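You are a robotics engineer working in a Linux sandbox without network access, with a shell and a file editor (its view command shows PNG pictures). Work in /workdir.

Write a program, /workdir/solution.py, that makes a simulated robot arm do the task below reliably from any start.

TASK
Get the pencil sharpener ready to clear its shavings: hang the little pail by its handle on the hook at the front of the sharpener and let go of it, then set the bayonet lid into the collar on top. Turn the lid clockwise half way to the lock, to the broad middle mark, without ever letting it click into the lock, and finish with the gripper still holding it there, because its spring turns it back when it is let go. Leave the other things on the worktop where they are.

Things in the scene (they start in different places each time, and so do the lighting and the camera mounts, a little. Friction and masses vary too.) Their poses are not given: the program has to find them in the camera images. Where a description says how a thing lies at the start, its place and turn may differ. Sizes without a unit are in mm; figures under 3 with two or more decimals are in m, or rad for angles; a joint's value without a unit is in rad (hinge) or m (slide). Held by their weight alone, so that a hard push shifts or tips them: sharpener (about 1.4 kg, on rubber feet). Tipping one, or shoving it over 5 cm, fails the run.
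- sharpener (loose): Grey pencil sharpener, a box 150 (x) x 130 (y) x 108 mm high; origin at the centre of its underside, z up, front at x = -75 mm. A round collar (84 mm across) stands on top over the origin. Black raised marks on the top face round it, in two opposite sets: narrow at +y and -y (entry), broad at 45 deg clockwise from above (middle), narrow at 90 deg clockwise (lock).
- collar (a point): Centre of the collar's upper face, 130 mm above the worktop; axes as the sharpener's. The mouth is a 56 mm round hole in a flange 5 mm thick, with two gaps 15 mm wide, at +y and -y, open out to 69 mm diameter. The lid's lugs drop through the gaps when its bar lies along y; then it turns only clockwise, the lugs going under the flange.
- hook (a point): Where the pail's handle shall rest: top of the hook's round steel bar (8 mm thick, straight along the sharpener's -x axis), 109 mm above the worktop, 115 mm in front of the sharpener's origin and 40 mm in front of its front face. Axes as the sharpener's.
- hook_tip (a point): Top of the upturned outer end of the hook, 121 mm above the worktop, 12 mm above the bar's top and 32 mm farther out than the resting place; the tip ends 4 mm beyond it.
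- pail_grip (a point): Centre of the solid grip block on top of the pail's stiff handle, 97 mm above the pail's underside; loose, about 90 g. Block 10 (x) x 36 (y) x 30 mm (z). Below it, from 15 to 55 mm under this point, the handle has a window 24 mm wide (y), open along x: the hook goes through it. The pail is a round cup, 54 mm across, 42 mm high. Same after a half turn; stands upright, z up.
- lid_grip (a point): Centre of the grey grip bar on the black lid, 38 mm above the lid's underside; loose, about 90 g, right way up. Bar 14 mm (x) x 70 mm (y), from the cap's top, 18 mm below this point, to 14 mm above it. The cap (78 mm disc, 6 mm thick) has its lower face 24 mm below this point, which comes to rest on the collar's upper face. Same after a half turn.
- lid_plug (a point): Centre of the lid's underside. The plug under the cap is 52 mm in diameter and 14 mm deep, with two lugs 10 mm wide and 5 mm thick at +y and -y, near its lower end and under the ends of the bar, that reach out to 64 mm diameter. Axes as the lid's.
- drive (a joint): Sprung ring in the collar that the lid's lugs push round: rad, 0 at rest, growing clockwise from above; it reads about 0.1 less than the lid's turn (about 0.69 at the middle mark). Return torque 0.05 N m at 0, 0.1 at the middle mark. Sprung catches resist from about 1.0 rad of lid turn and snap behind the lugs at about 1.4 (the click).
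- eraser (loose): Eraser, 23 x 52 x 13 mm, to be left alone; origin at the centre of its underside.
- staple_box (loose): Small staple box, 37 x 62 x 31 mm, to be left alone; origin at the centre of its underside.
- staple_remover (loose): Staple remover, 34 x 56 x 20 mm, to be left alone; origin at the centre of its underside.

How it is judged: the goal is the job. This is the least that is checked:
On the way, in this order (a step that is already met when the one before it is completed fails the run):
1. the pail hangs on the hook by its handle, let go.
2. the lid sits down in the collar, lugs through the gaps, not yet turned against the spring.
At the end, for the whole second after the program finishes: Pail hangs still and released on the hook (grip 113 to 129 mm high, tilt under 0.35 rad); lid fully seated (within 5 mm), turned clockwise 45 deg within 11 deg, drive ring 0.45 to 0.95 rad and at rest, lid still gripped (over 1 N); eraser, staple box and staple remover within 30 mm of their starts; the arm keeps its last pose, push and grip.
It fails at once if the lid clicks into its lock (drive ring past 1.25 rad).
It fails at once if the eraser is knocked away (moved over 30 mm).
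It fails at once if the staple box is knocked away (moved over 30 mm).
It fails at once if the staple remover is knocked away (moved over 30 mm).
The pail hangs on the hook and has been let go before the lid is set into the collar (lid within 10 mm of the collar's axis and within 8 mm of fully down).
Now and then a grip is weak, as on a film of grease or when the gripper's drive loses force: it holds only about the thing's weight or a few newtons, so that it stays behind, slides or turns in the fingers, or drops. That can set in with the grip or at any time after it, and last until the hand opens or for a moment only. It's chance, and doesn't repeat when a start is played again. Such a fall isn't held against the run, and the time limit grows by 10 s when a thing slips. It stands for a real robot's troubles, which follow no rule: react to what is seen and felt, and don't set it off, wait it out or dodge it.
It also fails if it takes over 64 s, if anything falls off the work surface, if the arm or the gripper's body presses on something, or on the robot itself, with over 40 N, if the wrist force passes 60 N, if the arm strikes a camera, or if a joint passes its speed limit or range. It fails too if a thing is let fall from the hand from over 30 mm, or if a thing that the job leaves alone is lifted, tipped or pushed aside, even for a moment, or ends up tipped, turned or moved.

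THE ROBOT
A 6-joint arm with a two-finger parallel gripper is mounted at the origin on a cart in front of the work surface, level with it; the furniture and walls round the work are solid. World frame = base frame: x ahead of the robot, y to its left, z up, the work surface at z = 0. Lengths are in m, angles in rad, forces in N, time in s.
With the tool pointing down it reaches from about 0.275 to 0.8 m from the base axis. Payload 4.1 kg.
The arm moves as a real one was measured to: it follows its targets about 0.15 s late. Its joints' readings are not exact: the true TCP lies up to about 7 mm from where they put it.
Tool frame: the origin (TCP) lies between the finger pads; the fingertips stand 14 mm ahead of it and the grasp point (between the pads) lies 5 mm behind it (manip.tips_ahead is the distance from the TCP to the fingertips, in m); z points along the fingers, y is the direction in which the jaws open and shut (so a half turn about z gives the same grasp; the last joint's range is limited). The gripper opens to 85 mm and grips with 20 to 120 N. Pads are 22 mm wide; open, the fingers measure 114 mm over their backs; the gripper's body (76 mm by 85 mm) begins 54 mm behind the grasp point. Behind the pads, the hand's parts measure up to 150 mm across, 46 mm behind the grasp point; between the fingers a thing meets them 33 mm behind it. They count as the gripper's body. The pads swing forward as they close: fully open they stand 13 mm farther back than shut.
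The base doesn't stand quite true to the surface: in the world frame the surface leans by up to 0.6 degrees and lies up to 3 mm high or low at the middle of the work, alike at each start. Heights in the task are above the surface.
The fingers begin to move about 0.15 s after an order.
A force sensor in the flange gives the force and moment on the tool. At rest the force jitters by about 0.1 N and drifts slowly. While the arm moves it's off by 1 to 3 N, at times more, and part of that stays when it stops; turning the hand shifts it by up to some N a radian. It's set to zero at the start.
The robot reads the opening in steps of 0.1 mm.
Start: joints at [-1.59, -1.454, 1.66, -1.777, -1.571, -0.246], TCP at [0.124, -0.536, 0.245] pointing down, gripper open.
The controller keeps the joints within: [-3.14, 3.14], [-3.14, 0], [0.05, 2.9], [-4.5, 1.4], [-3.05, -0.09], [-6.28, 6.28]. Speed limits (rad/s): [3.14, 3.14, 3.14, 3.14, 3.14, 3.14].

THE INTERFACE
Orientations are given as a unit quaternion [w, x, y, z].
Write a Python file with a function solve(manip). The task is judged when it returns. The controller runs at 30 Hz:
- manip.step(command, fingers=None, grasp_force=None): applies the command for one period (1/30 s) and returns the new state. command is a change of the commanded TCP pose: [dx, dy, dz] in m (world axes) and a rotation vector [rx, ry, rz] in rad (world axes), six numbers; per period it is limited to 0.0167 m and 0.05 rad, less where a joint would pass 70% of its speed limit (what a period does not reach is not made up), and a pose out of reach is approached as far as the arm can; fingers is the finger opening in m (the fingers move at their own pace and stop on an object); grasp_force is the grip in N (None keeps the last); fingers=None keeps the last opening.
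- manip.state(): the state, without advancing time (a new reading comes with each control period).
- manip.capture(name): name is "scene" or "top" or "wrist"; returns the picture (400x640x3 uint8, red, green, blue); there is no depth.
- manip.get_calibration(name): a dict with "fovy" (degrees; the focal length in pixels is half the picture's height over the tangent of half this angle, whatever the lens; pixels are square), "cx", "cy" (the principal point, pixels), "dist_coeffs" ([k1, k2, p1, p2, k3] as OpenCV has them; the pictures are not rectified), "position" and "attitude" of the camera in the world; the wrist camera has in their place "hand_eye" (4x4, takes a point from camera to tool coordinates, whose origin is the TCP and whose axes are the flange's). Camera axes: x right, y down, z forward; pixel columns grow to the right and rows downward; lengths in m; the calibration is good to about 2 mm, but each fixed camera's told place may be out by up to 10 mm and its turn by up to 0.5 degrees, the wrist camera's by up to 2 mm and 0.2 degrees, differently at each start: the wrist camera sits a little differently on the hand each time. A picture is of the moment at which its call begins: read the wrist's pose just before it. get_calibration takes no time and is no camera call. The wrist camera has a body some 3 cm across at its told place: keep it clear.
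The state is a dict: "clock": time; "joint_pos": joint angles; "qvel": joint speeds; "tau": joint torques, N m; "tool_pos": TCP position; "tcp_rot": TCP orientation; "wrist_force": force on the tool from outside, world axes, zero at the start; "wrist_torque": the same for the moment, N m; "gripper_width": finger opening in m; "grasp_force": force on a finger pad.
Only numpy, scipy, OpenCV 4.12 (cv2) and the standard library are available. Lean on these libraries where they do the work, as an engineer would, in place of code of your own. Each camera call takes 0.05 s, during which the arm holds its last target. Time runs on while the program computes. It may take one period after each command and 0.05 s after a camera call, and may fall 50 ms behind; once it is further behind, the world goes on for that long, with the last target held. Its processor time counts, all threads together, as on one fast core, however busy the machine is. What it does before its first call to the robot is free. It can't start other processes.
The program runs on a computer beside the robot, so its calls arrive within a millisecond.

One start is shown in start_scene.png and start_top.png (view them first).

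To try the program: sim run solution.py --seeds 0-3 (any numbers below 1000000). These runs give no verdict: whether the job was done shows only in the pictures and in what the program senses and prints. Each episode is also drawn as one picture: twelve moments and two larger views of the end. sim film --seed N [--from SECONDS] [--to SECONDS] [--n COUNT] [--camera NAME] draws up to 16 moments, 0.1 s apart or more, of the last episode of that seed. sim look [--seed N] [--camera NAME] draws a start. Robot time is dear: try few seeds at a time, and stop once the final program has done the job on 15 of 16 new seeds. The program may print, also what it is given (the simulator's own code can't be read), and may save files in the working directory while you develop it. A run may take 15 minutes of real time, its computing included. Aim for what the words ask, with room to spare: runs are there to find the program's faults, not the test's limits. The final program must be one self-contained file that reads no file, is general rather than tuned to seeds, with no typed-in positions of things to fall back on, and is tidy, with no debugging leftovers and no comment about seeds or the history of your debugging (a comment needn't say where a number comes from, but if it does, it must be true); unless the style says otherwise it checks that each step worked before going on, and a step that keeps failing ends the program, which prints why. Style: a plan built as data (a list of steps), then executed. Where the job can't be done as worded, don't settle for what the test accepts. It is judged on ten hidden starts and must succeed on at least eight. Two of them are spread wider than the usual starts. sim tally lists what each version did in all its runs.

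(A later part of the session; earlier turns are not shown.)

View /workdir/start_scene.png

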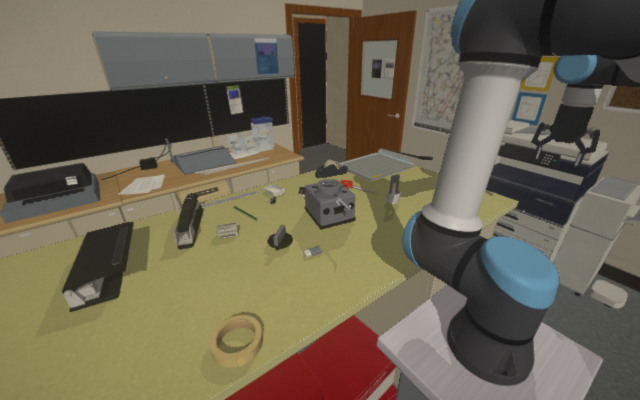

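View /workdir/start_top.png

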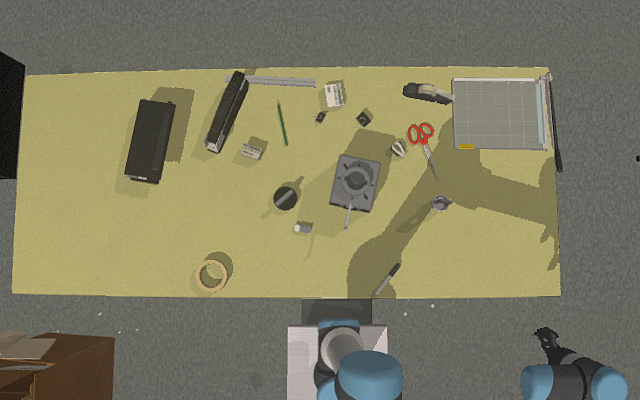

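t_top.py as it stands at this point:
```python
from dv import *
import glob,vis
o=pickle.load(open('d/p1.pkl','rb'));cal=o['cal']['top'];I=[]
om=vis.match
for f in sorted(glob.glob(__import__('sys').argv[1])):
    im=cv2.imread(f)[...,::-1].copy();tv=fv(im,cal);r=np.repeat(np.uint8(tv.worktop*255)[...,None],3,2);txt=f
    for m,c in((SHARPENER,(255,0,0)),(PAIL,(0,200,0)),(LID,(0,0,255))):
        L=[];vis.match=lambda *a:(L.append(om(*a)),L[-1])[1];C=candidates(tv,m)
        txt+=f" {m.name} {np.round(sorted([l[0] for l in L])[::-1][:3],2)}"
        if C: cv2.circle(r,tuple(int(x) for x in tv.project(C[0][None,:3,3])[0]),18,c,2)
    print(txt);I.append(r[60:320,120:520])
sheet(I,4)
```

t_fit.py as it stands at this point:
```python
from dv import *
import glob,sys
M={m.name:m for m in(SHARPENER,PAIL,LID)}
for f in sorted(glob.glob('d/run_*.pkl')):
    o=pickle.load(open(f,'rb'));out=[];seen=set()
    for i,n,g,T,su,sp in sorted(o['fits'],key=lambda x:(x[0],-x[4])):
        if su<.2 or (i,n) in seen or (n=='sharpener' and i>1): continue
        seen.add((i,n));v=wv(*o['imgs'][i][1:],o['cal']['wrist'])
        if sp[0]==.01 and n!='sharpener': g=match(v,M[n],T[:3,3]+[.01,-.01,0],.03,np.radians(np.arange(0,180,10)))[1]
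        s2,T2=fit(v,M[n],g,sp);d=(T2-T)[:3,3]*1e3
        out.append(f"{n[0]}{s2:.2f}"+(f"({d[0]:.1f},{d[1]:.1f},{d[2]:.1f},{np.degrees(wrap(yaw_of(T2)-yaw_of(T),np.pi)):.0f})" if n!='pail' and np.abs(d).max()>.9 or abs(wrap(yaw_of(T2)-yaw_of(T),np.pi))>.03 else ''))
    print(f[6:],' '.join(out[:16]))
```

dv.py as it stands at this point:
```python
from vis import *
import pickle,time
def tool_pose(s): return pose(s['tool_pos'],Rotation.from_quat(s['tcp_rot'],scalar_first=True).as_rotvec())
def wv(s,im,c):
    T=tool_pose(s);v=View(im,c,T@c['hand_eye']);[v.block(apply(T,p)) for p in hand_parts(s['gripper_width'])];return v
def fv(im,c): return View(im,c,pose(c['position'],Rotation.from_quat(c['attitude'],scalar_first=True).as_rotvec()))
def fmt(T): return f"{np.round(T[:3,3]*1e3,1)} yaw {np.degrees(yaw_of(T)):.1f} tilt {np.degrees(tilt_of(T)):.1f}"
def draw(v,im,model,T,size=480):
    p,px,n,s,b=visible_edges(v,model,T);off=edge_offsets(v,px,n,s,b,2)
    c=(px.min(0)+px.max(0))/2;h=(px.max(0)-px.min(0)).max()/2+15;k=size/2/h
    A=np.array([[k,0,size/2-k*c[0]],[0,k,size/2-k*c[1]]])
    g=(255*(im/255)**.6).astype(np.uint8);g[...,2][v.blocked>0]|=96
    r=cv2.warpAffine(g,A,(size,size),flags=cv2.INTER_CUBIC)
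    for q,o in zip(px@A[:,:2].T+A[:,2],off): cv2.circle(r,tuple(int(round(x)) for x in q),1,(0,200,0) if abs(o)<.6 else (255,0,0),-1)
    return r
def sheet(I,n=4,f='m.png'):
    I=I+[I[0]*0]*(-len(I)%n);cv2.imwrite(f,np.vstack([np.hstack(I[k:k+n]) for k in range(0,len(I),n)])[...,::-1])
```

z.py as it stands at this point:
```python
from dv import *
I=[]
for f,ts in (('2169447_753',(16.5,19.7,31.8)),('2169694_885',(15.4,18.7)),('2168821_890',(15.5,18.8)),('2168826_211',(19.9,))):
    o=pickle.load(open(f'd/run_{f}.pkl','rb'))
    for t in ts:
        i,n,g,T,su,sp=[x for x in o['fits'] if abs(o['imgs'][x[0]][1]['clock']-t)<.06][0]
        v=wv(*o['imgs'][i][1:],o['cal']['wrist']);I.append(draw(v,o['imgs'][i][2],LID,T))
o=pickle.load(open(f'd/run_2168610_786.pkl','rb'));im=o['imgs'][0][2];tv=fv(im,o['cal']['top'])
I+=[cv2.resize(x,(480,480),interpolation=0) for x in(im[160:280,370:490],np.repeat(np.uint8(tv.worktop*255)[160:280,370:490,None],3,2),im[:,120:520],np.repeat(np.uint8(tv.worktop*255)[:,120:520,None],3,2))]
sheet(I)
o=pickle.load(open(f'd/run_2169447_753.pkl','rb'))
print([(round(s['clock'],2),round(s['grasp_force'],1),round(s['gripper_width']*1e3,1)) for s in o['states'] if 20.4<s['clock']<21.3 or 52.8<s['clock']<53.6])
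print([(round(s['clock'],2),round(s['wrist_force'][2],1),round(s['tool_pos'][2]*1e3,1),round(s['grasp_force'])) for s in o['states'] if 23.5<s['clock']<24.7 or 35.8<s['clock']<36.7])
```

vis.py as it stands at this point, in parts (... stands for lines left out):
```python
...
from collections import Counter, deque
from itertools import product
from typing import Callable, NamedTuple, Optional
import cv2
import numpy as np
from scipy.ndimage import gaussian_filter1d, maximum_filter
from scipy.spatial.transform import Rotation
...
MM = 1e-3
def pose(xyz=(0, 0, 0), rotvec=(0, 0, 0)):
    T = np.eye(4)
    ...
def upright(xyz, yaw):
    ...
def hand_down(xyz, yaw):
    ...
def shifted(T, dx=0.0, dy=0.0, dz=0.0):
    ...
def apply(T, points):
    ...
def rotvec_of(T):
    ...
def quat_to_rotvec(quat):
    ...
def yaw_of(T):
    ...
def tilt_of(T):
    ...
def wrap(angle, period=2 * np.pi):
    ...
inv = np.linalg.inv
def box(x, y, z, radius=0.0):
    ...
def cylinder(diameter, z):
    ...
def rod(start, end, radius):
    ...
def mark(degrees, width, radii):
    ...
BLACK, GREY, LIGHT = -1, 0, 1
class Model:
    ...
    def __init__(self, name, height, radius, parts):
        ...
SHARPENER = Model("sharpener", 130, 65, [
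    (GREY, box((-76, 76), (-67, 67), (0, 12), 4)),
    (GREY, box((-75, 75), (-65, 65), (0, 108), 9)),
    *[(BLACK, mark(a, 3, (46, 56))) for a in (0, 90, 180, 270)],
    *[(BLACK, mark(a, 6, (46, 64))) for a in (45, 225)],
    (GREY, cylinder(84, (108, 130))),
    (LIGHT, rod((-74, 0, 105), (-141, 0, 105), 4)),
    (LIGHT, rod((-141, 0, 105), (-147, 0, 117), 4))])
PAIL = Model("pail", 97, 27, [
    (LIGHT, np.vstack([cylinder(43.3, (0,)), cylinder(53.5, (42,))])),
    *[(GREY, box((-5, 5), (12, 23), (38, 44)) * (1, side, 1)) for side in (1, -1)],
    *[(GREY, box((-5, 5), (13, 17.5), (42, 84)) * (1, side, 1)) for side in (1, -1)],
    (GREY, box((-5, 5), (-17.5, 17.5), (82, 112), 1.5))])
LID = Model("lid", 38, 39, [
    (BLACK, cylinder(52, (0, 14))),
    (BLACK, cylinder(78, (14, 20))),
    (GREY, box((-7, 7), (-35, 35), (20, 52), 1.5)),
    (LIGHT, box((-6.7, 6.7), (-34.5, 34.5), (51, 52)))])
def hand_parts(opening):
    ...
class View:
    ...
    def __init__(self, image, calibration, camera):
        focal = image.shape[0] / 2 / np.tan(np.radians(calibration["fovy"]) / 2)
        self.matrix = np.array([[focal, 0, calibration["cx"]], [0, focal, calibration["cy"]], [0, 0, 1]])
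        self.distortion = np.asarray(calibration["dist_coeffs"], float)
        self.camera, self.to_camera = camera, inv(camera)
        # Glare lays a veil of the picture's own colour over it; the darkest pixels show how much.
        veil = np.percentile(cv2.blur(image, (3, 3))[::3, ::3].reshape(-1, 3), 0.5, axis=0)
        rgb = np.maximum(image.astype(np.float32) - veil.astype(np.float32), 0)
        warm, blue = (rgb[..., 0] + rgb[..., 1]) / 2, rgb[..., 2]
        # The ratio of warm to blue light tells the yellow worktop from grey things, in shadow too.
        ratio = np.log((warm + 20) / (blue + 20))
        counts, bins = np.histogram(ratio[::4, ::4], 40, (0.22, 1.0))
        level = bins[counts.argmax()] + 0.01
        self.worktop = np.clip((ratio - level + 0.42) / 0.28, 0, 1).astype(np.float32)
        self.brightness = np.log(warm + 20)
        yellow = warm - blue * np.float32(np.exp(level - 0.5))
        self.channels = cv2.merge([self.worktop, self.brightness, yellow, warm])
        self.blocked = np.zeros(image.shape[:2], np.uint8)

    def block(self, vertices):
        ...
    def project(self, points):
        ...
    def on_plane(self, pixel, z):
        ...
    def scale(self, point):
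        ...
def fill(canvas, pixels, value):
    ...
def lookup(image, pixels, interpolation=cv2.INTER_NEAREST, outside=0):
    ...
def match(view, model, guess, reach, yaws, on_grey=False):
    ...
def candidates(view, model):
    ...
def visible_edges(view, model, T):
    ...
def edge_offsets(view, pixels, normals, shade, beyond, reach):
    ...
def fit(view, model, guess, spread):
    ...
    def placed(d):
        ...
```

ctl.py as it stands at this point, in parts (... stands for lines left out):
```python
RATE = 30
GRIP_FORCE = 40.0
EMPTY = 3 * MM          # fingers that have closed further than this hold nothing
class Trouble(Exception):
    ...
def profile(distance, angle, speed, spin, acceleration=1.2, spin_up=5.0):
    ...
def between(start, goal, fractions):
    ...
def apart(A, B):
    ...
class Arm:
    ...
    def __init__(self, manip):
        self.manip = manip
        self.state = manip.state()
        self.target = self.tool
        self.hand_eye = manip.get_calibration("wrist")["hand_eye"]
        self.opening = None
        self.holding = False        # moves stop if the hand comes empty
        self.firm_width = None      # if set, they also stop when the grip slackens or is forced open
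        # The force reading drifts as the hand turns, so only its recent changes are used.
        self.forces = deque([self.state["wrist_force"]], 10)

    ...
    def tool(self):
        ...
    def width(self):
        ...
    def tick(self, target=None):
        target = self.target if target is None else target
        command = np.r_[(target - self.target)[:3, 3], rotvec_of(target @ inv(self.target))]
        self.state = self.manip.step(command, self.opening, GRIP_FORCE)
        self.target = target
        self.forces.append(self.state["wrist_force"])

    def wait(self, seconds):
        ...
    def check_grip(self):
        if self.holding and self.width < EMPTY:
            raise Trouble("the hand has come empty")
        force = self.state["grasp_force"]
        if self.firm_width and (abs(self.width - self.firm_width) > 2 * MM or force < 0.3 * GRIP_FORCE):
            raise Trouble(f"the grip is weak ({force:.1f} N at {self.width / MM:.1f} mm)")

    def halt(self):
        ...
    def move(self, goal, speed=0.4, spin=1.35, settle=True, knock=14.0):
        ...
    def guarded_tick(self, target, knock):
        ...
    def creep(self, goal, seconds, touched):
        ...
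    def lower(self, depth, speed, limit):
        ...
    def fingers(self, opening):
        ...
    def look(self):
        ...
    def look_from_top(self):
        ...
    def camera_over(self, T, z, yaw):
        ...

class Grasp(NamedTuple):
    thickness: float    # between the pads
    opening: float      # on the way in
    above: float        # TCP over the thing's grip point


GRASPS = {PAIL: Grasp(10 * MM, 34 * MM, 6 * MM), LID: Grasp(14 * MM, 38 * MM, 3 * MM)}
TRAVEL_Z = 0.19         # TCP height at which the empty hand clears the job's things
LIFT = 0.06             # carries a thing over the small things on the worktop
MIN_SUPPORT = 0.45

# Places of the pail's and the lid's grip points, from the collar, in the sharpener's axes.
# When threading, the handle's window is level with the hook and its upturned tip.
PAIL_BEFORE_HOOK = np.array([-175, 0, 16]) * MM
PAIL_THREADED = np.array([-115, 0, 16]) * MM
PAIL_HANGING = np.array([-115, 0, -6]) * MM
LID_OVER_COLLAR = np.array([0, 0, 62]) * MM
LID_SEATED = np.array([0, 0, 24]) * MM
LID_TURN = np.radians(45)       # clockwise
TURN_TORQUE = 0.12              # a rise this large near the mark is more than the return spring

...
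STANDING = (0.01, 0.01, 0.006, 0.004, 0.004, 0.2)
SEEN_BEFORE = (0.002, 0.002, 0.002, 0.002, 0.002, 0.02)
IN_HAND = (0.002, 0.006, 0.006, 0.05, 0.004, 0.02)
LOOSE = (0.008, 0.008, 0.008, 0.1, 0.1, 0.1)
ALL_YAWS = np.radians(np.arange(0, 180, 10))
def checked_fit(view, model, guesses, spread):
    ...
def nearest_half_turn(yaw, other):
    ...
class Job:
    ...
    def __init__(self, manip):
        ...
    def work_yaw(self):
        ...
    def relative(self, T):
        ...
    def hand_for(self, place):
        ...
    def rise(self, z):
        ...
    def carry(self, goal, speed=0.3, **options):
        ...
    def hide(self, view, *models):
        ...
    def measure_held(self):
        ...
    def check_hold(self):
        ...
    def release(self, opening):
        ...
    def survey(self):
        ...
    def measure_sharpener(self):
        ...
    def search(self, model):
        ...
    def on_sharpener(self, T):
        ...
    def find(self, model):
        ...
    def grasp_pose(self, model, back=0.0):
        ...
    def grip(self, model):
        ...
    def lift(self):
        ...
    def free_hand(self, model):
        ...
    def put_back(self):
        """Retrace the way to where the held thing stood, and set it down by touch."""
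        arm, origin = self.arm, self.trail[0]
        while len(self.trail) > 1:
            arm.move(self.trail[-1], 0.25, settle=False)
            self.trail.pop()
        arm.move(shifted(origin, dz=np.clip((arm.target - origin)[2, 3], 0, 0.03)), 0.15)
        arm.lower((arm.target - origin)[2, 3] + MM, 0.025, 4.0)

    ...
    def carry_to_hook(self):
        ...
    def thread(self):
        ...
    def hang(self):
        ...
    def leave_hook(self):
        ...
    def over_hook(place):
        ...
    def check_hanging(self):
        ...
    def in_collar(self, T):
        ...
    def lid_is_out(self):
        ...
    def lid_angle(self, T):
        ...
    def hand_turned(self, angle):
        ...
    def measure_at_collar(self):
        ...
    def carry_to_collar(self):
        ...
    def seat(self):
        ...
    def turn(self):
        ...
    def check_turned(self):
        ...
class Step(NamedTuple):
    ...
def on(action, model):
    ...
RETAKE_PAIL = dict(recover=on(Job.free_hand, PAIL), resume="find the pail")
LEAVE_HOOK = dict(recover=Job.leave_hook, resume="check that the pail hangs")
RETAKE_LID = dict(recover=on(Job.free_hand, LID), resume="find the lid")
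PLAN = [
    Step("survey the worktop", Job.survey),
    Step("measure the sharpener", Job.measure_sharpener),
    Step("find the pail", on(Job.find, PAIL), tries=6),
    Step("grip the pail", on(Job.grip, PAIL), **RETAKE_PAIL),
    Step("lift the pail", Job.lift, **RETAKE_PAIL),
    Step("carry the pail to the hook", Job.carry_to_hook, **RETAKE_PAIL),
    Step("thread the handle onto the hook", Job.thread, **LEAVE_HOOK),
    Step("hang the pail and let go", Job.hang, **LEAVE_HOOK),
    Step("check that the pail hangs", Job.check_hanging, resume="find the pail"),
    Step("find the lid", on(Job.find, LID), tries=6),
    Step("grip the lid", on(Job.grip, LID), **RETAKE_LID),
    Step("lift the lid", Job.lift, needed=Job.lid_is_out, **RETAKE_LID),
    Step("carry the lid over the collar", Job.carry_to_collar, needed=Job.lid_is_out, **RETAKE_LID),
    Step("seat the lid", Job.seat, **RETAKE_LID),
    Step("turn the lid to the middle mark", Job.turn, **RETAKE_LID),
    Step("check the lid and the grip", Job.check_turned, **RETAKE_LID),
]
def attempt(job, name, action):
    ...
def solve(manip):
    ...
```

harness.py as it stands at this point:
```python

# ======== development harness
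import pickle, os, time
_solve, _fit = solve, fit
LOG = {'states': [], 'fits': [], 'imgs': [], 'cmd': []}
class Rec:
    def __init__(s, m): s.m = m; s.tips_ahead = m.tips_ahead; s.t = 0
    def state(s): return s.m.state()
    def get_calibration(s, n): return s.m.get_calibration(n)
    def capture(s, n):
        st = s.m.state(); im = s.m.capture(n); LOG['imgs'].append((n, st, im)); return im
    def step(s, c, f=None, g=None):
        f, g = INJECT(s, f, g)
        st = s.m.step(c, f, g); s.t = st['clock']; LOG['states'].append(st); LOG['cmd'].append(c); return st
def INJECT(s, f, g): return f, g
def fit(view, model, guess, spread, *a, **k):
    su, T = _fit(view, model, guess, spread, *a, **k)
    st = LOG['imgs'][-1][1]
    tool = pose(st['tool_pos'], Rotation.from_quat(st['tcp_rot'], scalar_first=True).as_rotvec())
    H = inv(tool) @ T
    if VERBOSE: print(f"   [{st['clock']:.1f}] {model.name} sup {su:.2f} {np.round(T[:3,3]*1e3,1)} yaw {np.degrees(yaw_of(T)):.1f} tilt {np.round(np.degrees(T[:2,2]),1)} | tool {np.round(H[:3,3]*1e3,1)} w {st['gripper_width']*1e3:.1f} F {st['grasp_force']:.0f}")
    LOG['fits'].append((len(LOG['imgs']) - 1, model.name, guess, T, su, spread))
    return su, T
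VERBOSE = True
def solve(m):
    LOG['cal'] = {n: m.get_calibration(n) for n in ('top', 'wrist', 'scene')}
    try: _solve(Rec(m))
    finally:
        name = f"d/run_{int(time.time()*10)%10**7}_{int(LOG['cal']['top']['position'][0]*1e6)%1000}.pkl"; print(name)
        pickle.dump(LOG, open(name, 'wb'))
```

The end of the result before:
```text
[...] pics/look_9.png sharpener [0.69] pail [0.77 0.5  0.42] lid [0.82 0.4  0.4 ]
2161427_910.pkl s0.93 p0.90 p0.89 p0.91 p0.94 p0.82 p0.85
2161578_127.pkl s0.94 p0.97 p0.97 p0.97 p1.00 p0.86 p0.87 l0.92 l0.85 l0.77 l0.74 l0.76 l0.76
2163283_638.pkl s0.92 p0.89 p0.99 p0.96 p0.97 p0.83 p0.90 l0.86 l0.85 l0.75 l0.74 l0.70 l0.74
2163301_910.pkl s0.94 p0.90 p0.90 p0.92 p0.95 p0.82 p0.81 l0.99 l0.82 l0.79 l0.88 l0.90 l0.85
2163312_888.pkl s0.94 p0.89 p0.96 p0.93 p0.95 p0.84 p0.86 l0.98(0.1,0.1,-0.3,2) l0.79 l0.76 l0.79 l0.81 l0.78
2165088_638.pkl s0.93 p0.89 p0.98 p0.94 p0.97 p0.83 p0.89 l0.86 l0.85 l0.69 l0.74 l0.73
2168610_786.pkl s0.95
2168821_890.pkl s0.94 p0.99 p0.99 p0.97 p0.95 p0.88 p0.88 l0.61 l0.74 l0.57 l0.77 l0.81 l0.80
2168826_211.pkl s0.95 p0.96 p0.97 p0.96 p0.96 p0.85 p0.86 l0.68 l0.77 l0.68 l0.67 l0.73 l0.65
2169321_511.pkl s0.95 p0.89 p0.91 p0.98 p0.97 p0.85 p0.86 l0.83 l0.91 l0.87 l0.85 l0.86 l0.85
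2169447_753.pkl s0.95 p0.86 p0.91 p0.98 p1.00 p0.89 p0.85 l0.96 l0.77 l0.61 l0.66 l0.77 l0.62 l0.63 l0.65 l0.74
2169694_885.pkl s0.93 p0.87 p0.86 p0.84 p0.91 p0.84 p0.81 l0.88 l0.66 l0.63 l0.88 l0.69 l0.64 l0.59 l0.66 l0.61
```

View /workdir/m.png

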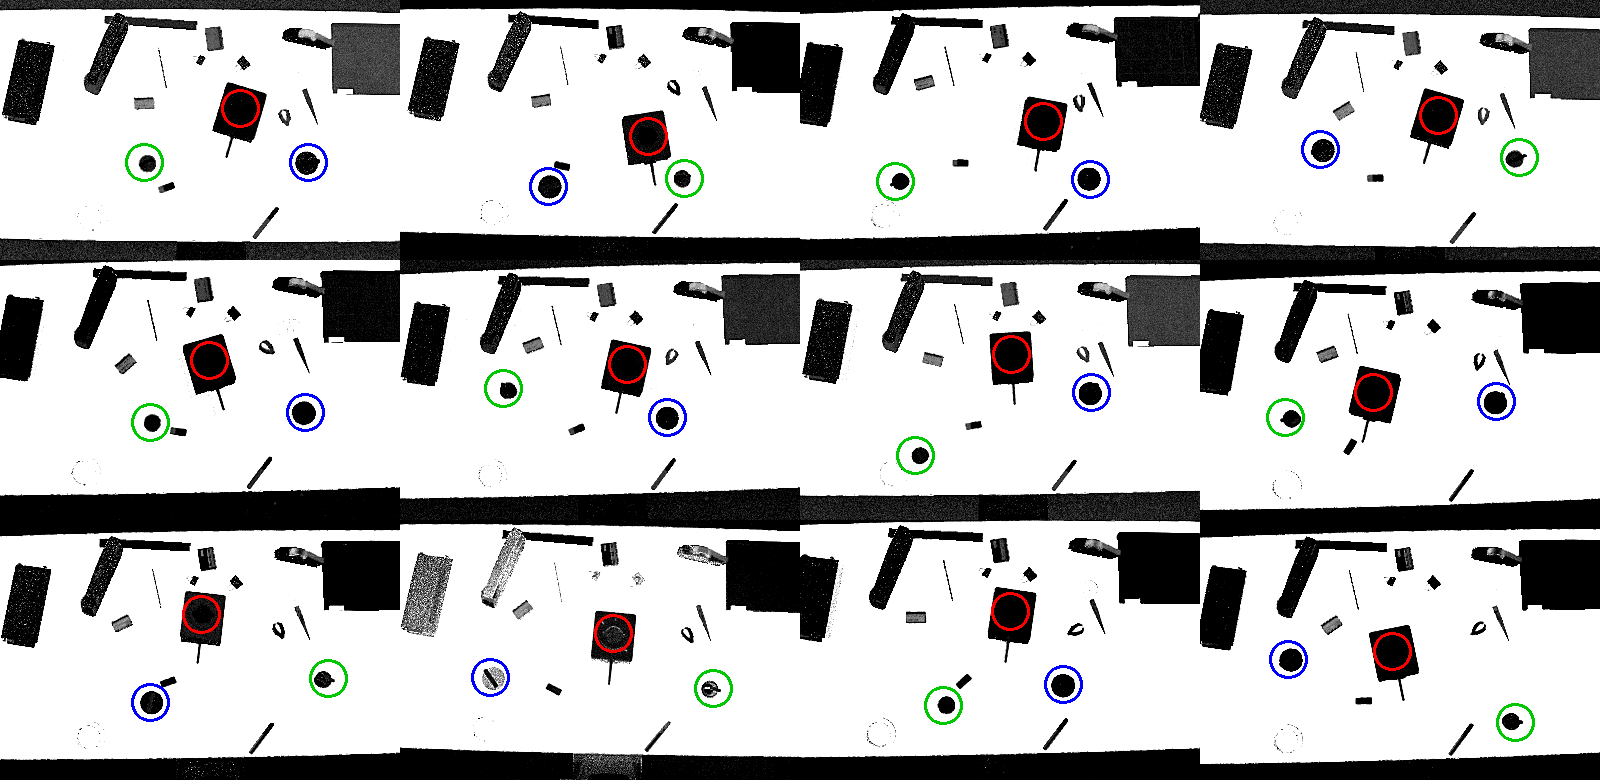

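```bash
cd /workdir; for s in $(seq 100 123); do sim look --seed $s --camera top >/dev/null; done; python3 - <<'E'
s=open('vis.py').read()
a=s.index("        # Glare lays");b=s.index("        warm, blue")
s=s[:a]+'''        # Glare lays a blurred copy over the picture; the darkest pixels show how strong it is.
        rgb = image.astype(np.float32)
        haze = cv2.resize(cv2.GaussianBlur(cv2.resize(rgb, (80, 50), interpolation=cv2.INTER_AREA), (0, 0), 4), (640, 400))
        glare = np.percentile((cv2.blur(rgb[..., 1], (3, 3)) / (haze[..., 1] + 1))[::2, ::2], 0.5)
        rgb = np.maximum(rgb - np.float32(glare) * haze, 0)
'''+s[b:]
open('vis.py','w').write(s)
E
python3 t_top.py 'pics/look_*.png' ; python3 t_fit.py; sed -i 's/sheet(I,4)/sheet(I,5)/' t_top.py; python3 t_top.py 'pics/look_*.png' >/dev/null
```

View /workdir/m.png

```text
pics/look_1.png sharpener [0.84] pail [0.76 0.5  0.46] lid [0.84 0.39 0.39]
pics/look_10.png sharpener [0.61 0.28] pail [0.77 0.51 0.43] lid [0.84 0.4  0.4 ]
pics/look_11.png sharpener [0.77] pail [0.84 0.41 0.38] lid [0.84 0.41 0.41]
pics/look_12.png sharpener [0.84] pail [0.74 0.5  0.43] lid [0.86 0.41 0.41]
pics/look_13.png sharpener [0.86] pail [0.83 0.45 0.4 ] lid [0.85 0.47 0.43]
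pics/look_14.png sharpener [0.8] pail [0.78 0.5  0.45] lid [0.83 0.37 0.37]
pics/look_15.png sharpener [0.62] pail [0.74 0.38 0.36] lid [0.73 0.38 0.38]
pics/look_16.png sharpener [0.74] pail [0.85 0.5  0.41] lid [0.82 0.39 0.39]
pics/look_17.png sharpener [0.77] pail [0.78 0.45 0.37] lid [0.85 0.4  0.4 ]
pics/look_18.png sharpener [0.76] pail [0.78 0.41 0.4 ] lid [0.82 0.4  0.4 ]
pics/look_19.png sharpener [0.77] pail [0.8  0.53 0.4 ] lid [0.88 0.42 0.41]
pics/look_2.png sharpener [0.83] pail [0.76 0.41 0.41] lid [0.85 0.39 0.39]
pics/look_20.png sharpener [0.63] pail [0.76 0.5  0.41] lid [0.84 0.38 0.38]
pics/look_21.png sharpener [0.62 0.38] pail [0.74 0.47 0.37] lid [0.87 0.4  0.4 ]
pics/look_22.png sharpener [0.6] pail [0.83 0.53 0.39] lid [0.84 0.42 0.42]
pics/look_23.png sharpener [0.81] pail [0.72 0.49 0.45] lid [0.85 0.37 0.37]
pics/look_24.png sharpener [0.69 0.3 ] pail [0.82 0.5  0.4 ] lid [0.85 0.4  0.4 ]
pics/look_25.png sharpener [0.82] pail [0.78 0.51 0.43] lid [0.84 0.39 0.39]
pics/look_26.png sharpener [0.78] pail [0.82 0.4  0.4 ] lid [0.78 0.43 0.33]
pics/look_27.png sharpener [0.64] pail [0.76 0.49 0.41] lid [0.83 0.41 0.36]
pics/look_28.png sharpener [0.7] pail [0.73 0.46 0.39] lid [0.85 0.38 0.37]
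pics/look_29.png sharpener [0.82] pail [0.78 0.43 0.42] lid [0.83 0.43 0.43]
pics/look_3.png sharpener [0.72] pail [0.85 0.44 0.38] lid [0.85 0.42 0.36]
pics/look_30.png sharpener [0.72 0.38] pail [0.74 0.44 0.44] lid [0.86 0.36 0.33]
pics/look_31.png sharpener [0.68] pail [0.75 0.48 0.48] lid [0.82 0.38 0.38]
pics/look_32.png sharpener [0.76] pail [0.81 0.5  0.39] lid [0.8  0.41 0.41]
pics/look_33.png sharpener [0.63 0.28] pail [0.8  0.41 0.41] lid [0.85 0.4  0.35]
pics/look_34.png sharpener [0.77] pail [0.82 0.5  0.47] lid [0.81 0.42 0.35]
pics/look_35.png sharpener [0.68] pail [0.85 0.41 0.41] lid [0.85 0.41 0.41]
pics/look_36.png sharpener [0.83] pail [0.77 0.44 0.39] lid [0.87 0.39 0.39]
pics/look_4.png sharpener [0.69 0.36] pail [0.79 0.41 0.35] lid [0.83 0.36 0.36]
pics/look_5.png sharpener [0.8] pail [0.84 0.53 0.46] lid [0.88 0.45 0.45]
pics/look_6.png sharpener [0.64 0.27] pail [0.8  0.49 0.4 ] lid [0.8  0.42 0.42]
pics/look_7.png sharpener [0.63] pail [0.67 0.38 0.35] lid [0.62 0.35 0.35]
pics/look_8.png sharpener [0.65] pail [0.77 0.43 0.39] lid [0.85 0.41 0.41]
pics/look_9.png sharpener [0.7] pail [0.78 0.52 0.43] lid [0.85 0.41 0.41]
2161427_910.pkl s0.93 p0.90 p0.89 p0.92 p0.94 p0.83 p0.84
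2161578_127.pkl s0.94 p0.95 p0.97 p0.97 p0.99 p0.85 p0.86 l0.93 l0.84 l0.77 l0.74 l0.76 l0.76
2163283_638.pkl s0.91 p0.89 p0.99 p0.94 p0.97 p0.83 p0.90 l0.86 l0.84 l0.75 l0.74 l0.70 l0.74
2163301_910.pkl s0.94 p0.90 p0.90 p0.93 p0.95 p0.81 p0.80 l0.99 l0.87 l0.85 l0.88 l0.90 l0.86
2163312_888.pkl s0.94 p0.91 p0.96 p0.93 p0.95 p0.84 p0.86 l0.98(0.0,0.0,-0.1,2) l0.79 l0.74 l0.77 l0.80 l0.75
2165088_638.pkl s0.92 p0.90 p0.98 p0.94 p0.97 p0.83 p0.88 l0.86 l0.84 l0.69 l0.74 l0.71
2168610_786.pkl s0.95
2168821_890.pkl s0.94 p1.00 p0.99 p0.97 p0.95 p0.87 p0.88 l0.66 l0.74 l0.56 l0.75 l0.77 l0.76
2168826_211.pkl s0.95 p0.96 p0.97 p0.96 p0.96 p0.85 p0.83 l0.66 l0.77 l0.66 l0.68 l0.73 l0.65
2169321_511.pkl s0.95 p0.89 p0.90 p0.99 p0.98 p0.85 p0.86 l0.83 l0.91 l0.87 l0.86 l0.83 l0.84
2169447_753.pkl s0.94 p0.86 p0.91 p0.98 p1.00 p0.88 p0.85 l0.96 l0.77 l0.66 l0.66 l0.76 l0.62 l0.63 l0.65 l0.75
2169694_885.pkl s0.93 p0.88 p0.89 p0.87 p0.95 p0.84 p0.82 l0.90(-0.1,0.4,-1.0,1) l0.71 l0.65 l0.66(0.1,0.5,-1.0,1) l0.73 l0.65 l0.65(0.2,0.5,-1.1,2) l0.71 l0.64
```

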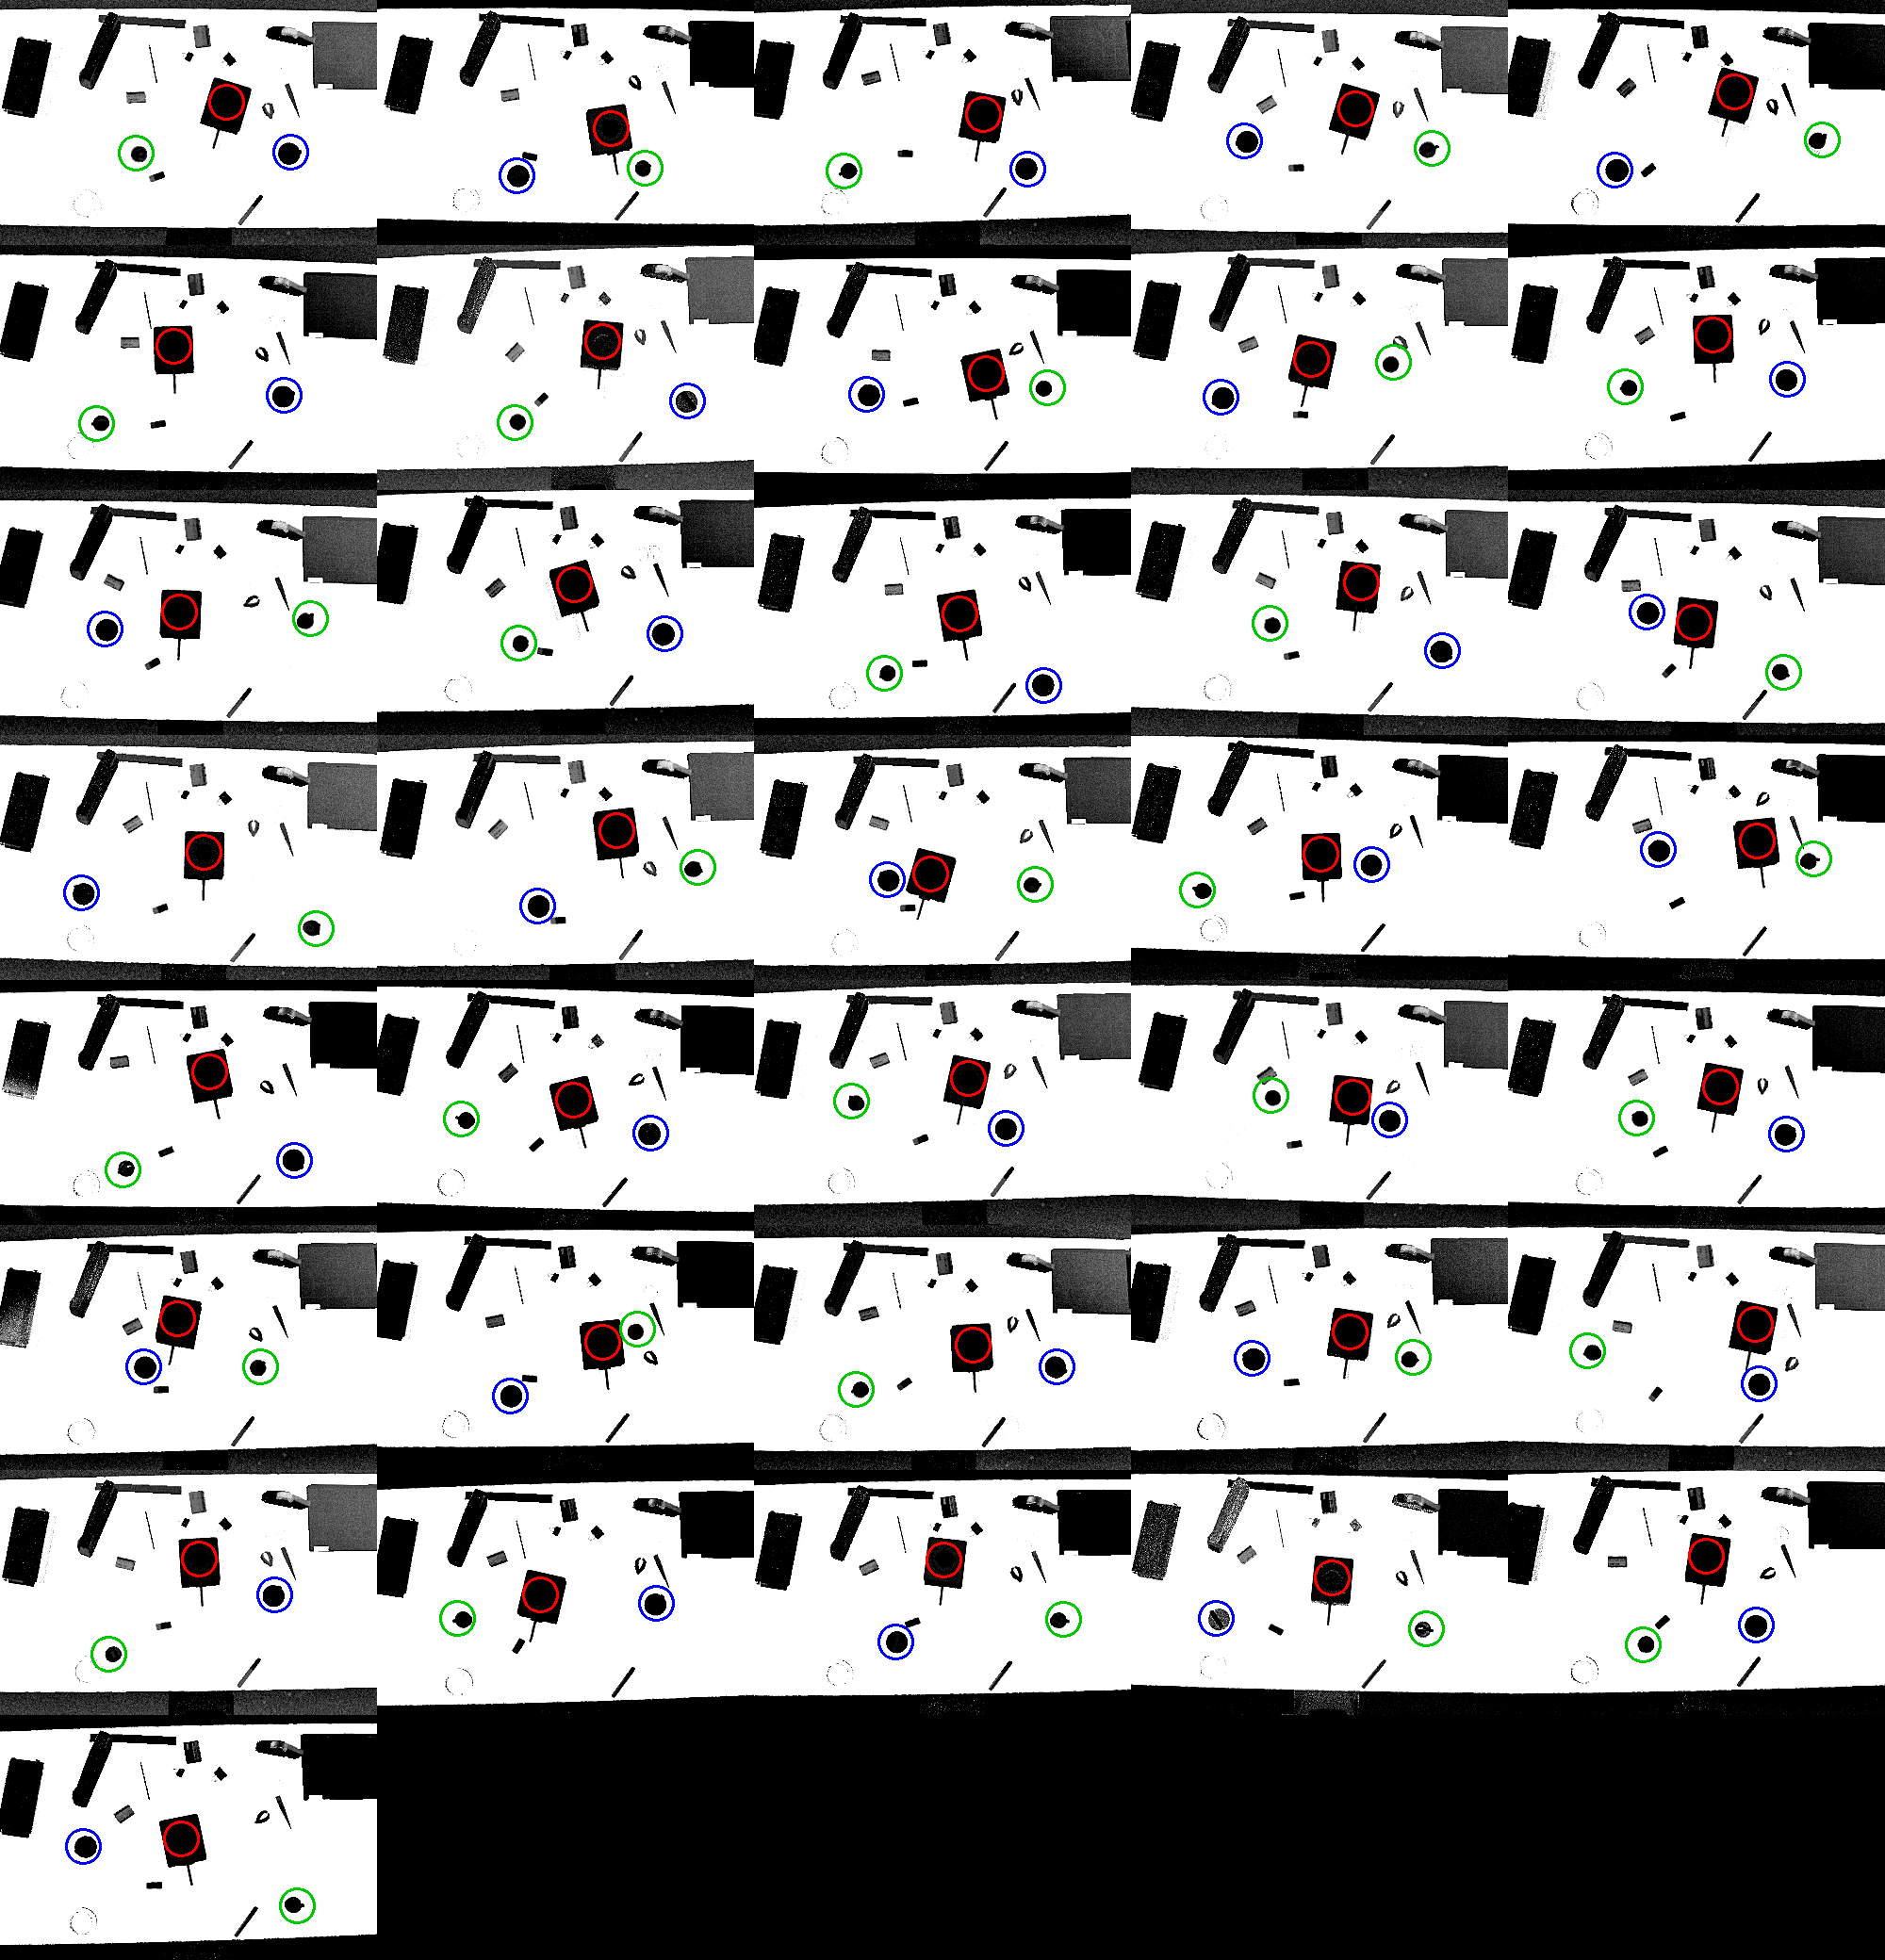

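```bash
cd /workdir; for s in $(seq 124 163); do sim look --seed $s --camera top >/dev/null; done; cat > z.py <<'E'
from dv import *
o=pickle.load(open('d/p1.pkl','rb'));cal=o['cal']['top'];R=[]
for k in range(1,77):
    im=cv2.imread(f'pics/look_{k}.png')[...,::-1].copy();tv=fv(im,cal)
    S,P,L=[candidates(tv,m)[0] for m in(SHARPENER,PAIL,LID)];S=upright(S[:3,3],wrap(yaw_of(S),np.pi))
    l=(inv(S)@L)[:2,3]*1e3;p=(inv(S)@P)[:2,3]*1e3
    db=lambda l:np.linalg.norm(np.maximum(np.abs(l)-[75,65],0));dh=lambda l:np.hypot(l[0]-np.clip(l[0],-151,-75),l[1])
    R.append((k-1 if k<13 else k+87,db(l),dh(l),*l,np.degrees(wrap(yaw_of(inv(S)@L),np.pi)),db(p),dh(p),np.linalg.norm(l-p),*S[:2,3]*1e3,np.degrees(yaw_of(S))))
R=np.array(R);np.set_printoptions(suppress=True,precision=0,linewidth=150)
print('seed lid-box lid-hook lx ly lyaw pail-box pail-hook l-p S')
for c in(1,2,6,7,8):print(R[np.argsort(R[:,c])[:5]])
print(R.min(0),R.max(0))
E
python3 z.py
```

```text
seed lid-box lid-hook lx ly lyaw pail-box pail-hook l-p S
[[ 117.   67.  132.  -66. -132.   60.  198.  277.  402.  604.  -55.    0.]
 [ 112.   75.  142.  -52.  140.  -30.  267.  357.  485.  535.   88.  -15.]
 [ 127.   79.  158.  -10.  144.   75.  332.  341.  536.  610.   85.   15.]
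 [ 148.   97.  142. -134. -142.    0.  338.  407.  557.  600.  -11.    0.]
 [ 119.   99.   77. -173.   74.   75.  231.  296.  383.  679.   85.  -15.]]
[[ 123.  100.   75. -175.  -71.   60.  457.  503.  571.  660. -137.  -15.]
 [ 119.   99.   77. -173.   74.   75.  231.  296.  383.  679.   85.  -15.]
 [ 149.  145.  110. -219.  -86.   75.  237.  301.  407.  676. -102.    0.]
 [ 117.   67.  132.  -66. -132.   60.  198.  277.  402.  604.  -55.    0.]
 [ 136.  195.  140. -270.  -74.  -90.  399.  458.  547.  695. -128.    0.]]
[[ 120.  256.  304. -168.  303.   45.   51.  168.  471.  603.  -67.    0.]
 [ 124.  264.  327. -100.  327.   15.   71.  136.  465.  610.  -70.   15.]
 [   9.  269.  334.  -66.  334.    0.   76.   78.  420.  569.  -92.   15.]
 [ 154.  298.  377.   28. -363.  -15.   78.  151.  509.  604.   32.  -15.]
 [ 160.  360.  425.  -91.  425.   60.   90.  155.  580.  654.  -61.    0.]]
[[   9.  269.  334.  -66.  334.    0.   76.   78.  420.  569.  -92.   15.]
 [ 161.  316.  382.  -47. -381.   75.   93.  131.  521.  604.   35.  -15.]
 [ 124.  264.  327. -100.  327.   15.   71.  136.  465.  610.  -70.   15.]
 [ 155.  351.  389. -226. -382.  -45.  148.  150.  523.  635.  117.    0.]
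 [ 154.  298.  377.   28. -363.  -15.   78.  151.  509.  604.   32.  -15.]]
[[ 135.  128.  178. -135.  178.  -30.  125.  161.  339.  676.   26.   15.]
 [   7.  181.  221. -167. -221.   45.  254.  210.  375.  704.   19.  -15.]
 [ 119.   99.   77. -173.   74.   75.  231.  296.  383.  679.   85.  -15.]
 [ 117.   67.  132.  -66. -132.   60.  198.  277.  402.  604.  -55.    0.]
 [ 149.  145.  110. -219.  -86.   75.  237.  301.  407.  676. -102.    0.]]
[   0.   67.   75. -347. -417.  -90.   51.   78.  339.  535. -143.  -15.] [163. 414. 481.  78. 479.  75. 457. 503. 778. 704. 128.  15.]
```

```bash
cd /workdir; python3 - <<'E'
s=open('ctl.py').read()
s=s.replace("PAIL: Grasp(10 * MM, 34 * MM, 6 * MM), LID: Grasp(14 * MM, 38 * MM, 3 * MM)","PAIL: Grasp(10 * MM, 30 * MM, 6 * MM), LID: Grasp(14 * MM, 28 * MM, 4 * MM)")
s=s.replace("[-175, 0, 16]","[-168, 0, 19]").replace("[-115, 0, 16]","[-115, 0, 19]")
s=s.replace('''        force = self.state["grasp_force"]
        if self.firm_width and (abs(self.width - self.firm_width) > 2 * MM or force < 0.3 * GRIP_FORCE):''','''        force = max(self.pad_forces)
        if self.firm_width and (abs(self.width - self.firm_width) > 2 * MM or force < 0.3 * GRIP_FORCE):''')
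s=s.replace('''        self.forces.append(self.state["wrist_force"])
''','''        self.forces.append(self.state["wrist_force"])
        self.pad_forces.append(self.state["grasp_force"])
''')
s=s.replace('''        # The force reading drifts''','''        self.pad_forces = deque([0.0], 6)
        # The force reading drifts''')
s=s.replace("0, 0.03)), 0.15)\n        arm.lower((arm.target - origin)[2, 3] + MM, 0.025, 4.0)","0, 0.025)), 0.1, knock=8.0)\n        arm.lower((arm.target - origin)[2, 3] + MM, 0.015, 4.0)")
open('ctl.py','w').write(s)
s=open('harness.py').read()
s=s.replace("VERBOSE = True","VERBOSE = False")
s=s.replace("name = f\"d/run","print('sup',' '.join(f'{n[0]}{max(f[4] for f in LOG[\"fits\"] if f[:2]==(i,n)):.2f}' for i,n in dict.fromkeys(f[:2] for f in LOG['fits'])))\n        name = f\"d/run")
open('harness.py','w').write(s)
E
python3 -V; cat vis.py ctl.py harness.py > dev.py; python3 -m py_compile dev.py && for s in 6 9 112 117 119 120 123; do sim run dev.py --seeds $s; done | tee log.txt
```

```text
Python 3.13.15
seed 6: ran (28.92 s, 0.42 s of it while the program computed)
  peaks (forces smoothed over 0.04 s; joint_speed as a share of its limit): {'wrist_N': 9.01, 'joint_speed': 0.48}
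  printed:
    the lid is held at 43.6 deg
     27.6 s  done
    sup s0.95 p0.92 p0.91 p0.93 p0.91 p0.83 p0.86 l1.00 l0.95 l0.79 l0.69 s0.86 l0.72 l0.89 s0.84
    d/run_2177304_786.pkl
seed 6 drawn, picture: /workdir/pics/film_15_6.png
1 run
seed 9: ran (24.54 s, 0.38 s of it while the program computed)
  peaks (forces smoothed over 0.04 s; joint_speed as a share of its limit): {'wrist_N': 10.82, 'joint_speed': 0.56}
  printed:
      7.7 s  lift the pail: the hand met something
     12.9 s  lift the pail: the hand met something
     18.1 s  lift the pail: the hand met something
     23.2 s  lift the pail: the hand met something
    giving up: 'lift the pail' failed 4 times
    sup s0.94 p0.86 p0.88 p0.86 p0.89 p0.85 p0.86 p0.88 p0.87
    d/run_2177994_885.pkl
seed 9 drawn, picture: /workdir/pics/film_16_9.png
1 run
seed 112: ran (23.95 s, 0.18 s of it while the program computed)
  peaks (forces smoothed over 0.04 s; joint_speed as a share of its limit): {'wrist_N': 8.62, 'joint_speed': 0.4}
  printed:
      7.4 s  lift the pail: the hand met something
     12.4 s  lift the pail: the hand met something
     17.6 s  lift the pail: the hand met something
     22.6 s  lift the pail: the hand met something
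    giving up: 'lift the pail' failed 4 times
    sup s0.95 p0.87 p0.93 p0.92 p0.94 p0.95 p0.96 p0.92 p0.94
    d/run_2178637_776.pkl
seed 112 drawn, picture: /workdir/pics/film_17_112.png
1 run
seed 117: ran (28.25 s, 0.22 s of it while the program computed)
  peaks (forces smoothed over 0.04 s; joint_speed as a share of its limit): {'wrist_N': 8.18, 'joint_speed': 0.5}
  printed:
    the lid is held at 42.7 deg
     26.9 s  done
    sup s0.94 p0.91 p0.94 p0.96 p0.81 p0.72 p0.80 l1.00 l0.95 l0.88 l0.82 s0.86 l0.76 l0.79 s0.86
    d/run_2179710_394.pkl
seed 117 drawn, picture: /workdir/pics/film_18_117.png
1 run
seed 119: ran (29.74 s, 0.41 s of it while the program computed)
  peaks (forces smoothed over 0.04 s; joint_speed as a share of its limit): {'wrist_N': 4.36, 'joint_speed': 0.63}
  printed:
    the lid is held at 43.7 deg
     28.4 s  done
    sup s0.94 p0.98 p0.98 p0.96 p0.95 p0.84 p0.91 l0.93 l0.84 l0.69 l0.74 s0.90 l0.75 l0.78 s0.83
    d/run_2180555_417.pkl
seed 119 drawn, picture: /workdir/pics/film_19_119.png
1 run
seed 120: ran (28.32 s, 0.35 s of it while the program computed)
  peaks (forces smoothed over 0.04 s; joint_speed as a share of its limit): {'wrist_N': 9.78, 'joint_speed': 0.52}
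  printed:
    the lid is held at 43.3 deg
     27.0 s  done
    sup s0.95 p0.98 p0.96 p0.96 p0.96 p0.85 p0.86 l0.80 l0.81 l0.73 l0.67 s0.87 l0.66 l0.67 s0.84
    d/run_2181462_879.pkl
seed 120 drawn, picture: /workdir/pics/film_20_120.png
1 run
seed 123: ran (28.36 s, 0.49 s of it while the program computed)
  peaks (forces smoothed over 0.04 s; joint_speed as a share of its limit): {'wrist_N': 9.55, 'joint_speed': 0.51}
  printed:
    the lid is held at 43.5 deg
     27.1 s  done
    sup s0.94 p0.87 p0.90 p0.85 p0.97 p0.83 p0.85 l0.96 l0.89 l0.83 l0.75 s0.82 l0.77 l0.76 s0.84
    d/run_2182173_795.pkl
seed 123 drawn, picture: /workdir/pics/film_21_123.png
1 run
```

```bash
cd /workdir; cat > z.py <<'E'
from dv import *
for f in ('2177994_885','2178637_776'):
    o=pickle.load(open(f'd/run_{f}.pkl','rb'))
    for s in o['states']:
        if 6.6<s['clock']<7.6 and s['gripper_width']<.02: print(round(s['clock'],2),np.round(s['wrist_force'],1),round(s['tool_pos'][2]*1e3,1),round(s['grasp_force']),round(s['gripper_width']*1e3,1))
    print()
E
python3 z.py
```

```text
7.08 [-0.3  1.5 -0.6] 107.0 0 19.2
7.11 [-0.   1.4 -0.7] 107.0 0 14.2
7.14 [-1.8  3.3 14.1] 107.1 27 9.4
7.17 [-0.   1.1  0.4] 107.2 42 9.2
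7.21 [0.3 1.3 1. ] 107.2 42 9.2
7.24 [0.2 1.4 0.8] 107.2 42 9.2
7.28 [0.5 1.4 1.1] 107.1 42 9.2
7.31 [0.2 1.2 0.9] 107.2 42 9.2
7.34 [0.3 1.1 0.3] 107.2 42 9.2
7.38 [ 0.1  1.  -2.3] 107.3 42 9.2
7.41 [-0.2  1.6 -2.7] 107.7 42 9.2
7.44 [-0.4  1.7 -3.3] 108.8 42 9.2
7.47 [-1.4  1.4 -3.8] 110.9 42 9.2
7.51 [-0.6  1.3 -0.2] 113.6 42 9.2
7.54 [-0.1  1.6  1.2] 115.0 42 9.2
7.58 [-0.2  1.8 -0.5] 114.4 42 9.2

6.75 [ 0.  -0.6  0.2] 107.1 0 19.2
6.78 [ 0.  -0.8  0.1] 107.2 0 14.2
6.82 [-1.1  0.7 14.1] 107.2 27 9.4
6.85 [ 0.5 -1.1  1.9] 107.3 42 9.2
6.88 [ 0.3 -1.4  1.8] 107.2 42 9.2
6.92 [ 0.6 -1.1  1.7] 107.2 42 9.2
6.95 [ 0.4 -0.9  1.6] 107.2 42 9.2
6.98 [ 0.6 -0.9  1.6] 107.3 42 9.2
7.02 [ 0.3 -1.2  0.9] 107.3 42 9.2
7.05 [ 0.5 -0.9 -0.6] 107.3 42 9.2
7.08 [ 0.5 -1.  -1.4] 107.7 42 9.2
7.12 [ 1.1 -0.6 -2. ] 108.9 42 9.2
7.15 [ 1.3 -0.  -2. ] 111.0 42 9.2
7.18 [ 0.6 -0.2  0.1] 113.7 42 9.2
7.22 [ 0.5 -0.   3.2] 115.1 42 9.2
7.25 [ 1.1 -0.2  0.5] 114.6 42 9.2
7.28 [ 0.9 -0.6 -0.3] 113.1 42 9.2
7.32 [ 0.4 -0.8 -0.2] 111.8 42 9.2
7.35 [ 0.6 -0.9 -0.6] 110.7 42 9.2
7.38 [ 0.6 -0.8 -0.7] 110.1 42 9.2
7.42 [ 0.5 -0.7 -0.5] 109.6 42 9.2
7.45 [ 0.4 -0.9 -0.3] 109.3 42 9.2
7.48 [ 0.8 -1.  -0. ] 109.1 42 9.2
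7.52 [ 0.7 -0.8 -0.2] 109.1 42 9.2
7.55 [ 0.6 -0.9 -0.4] 109.0 42 9.2
7.58 [ 0.5 -0.6 -0.3] 108.9 42 9.2
```

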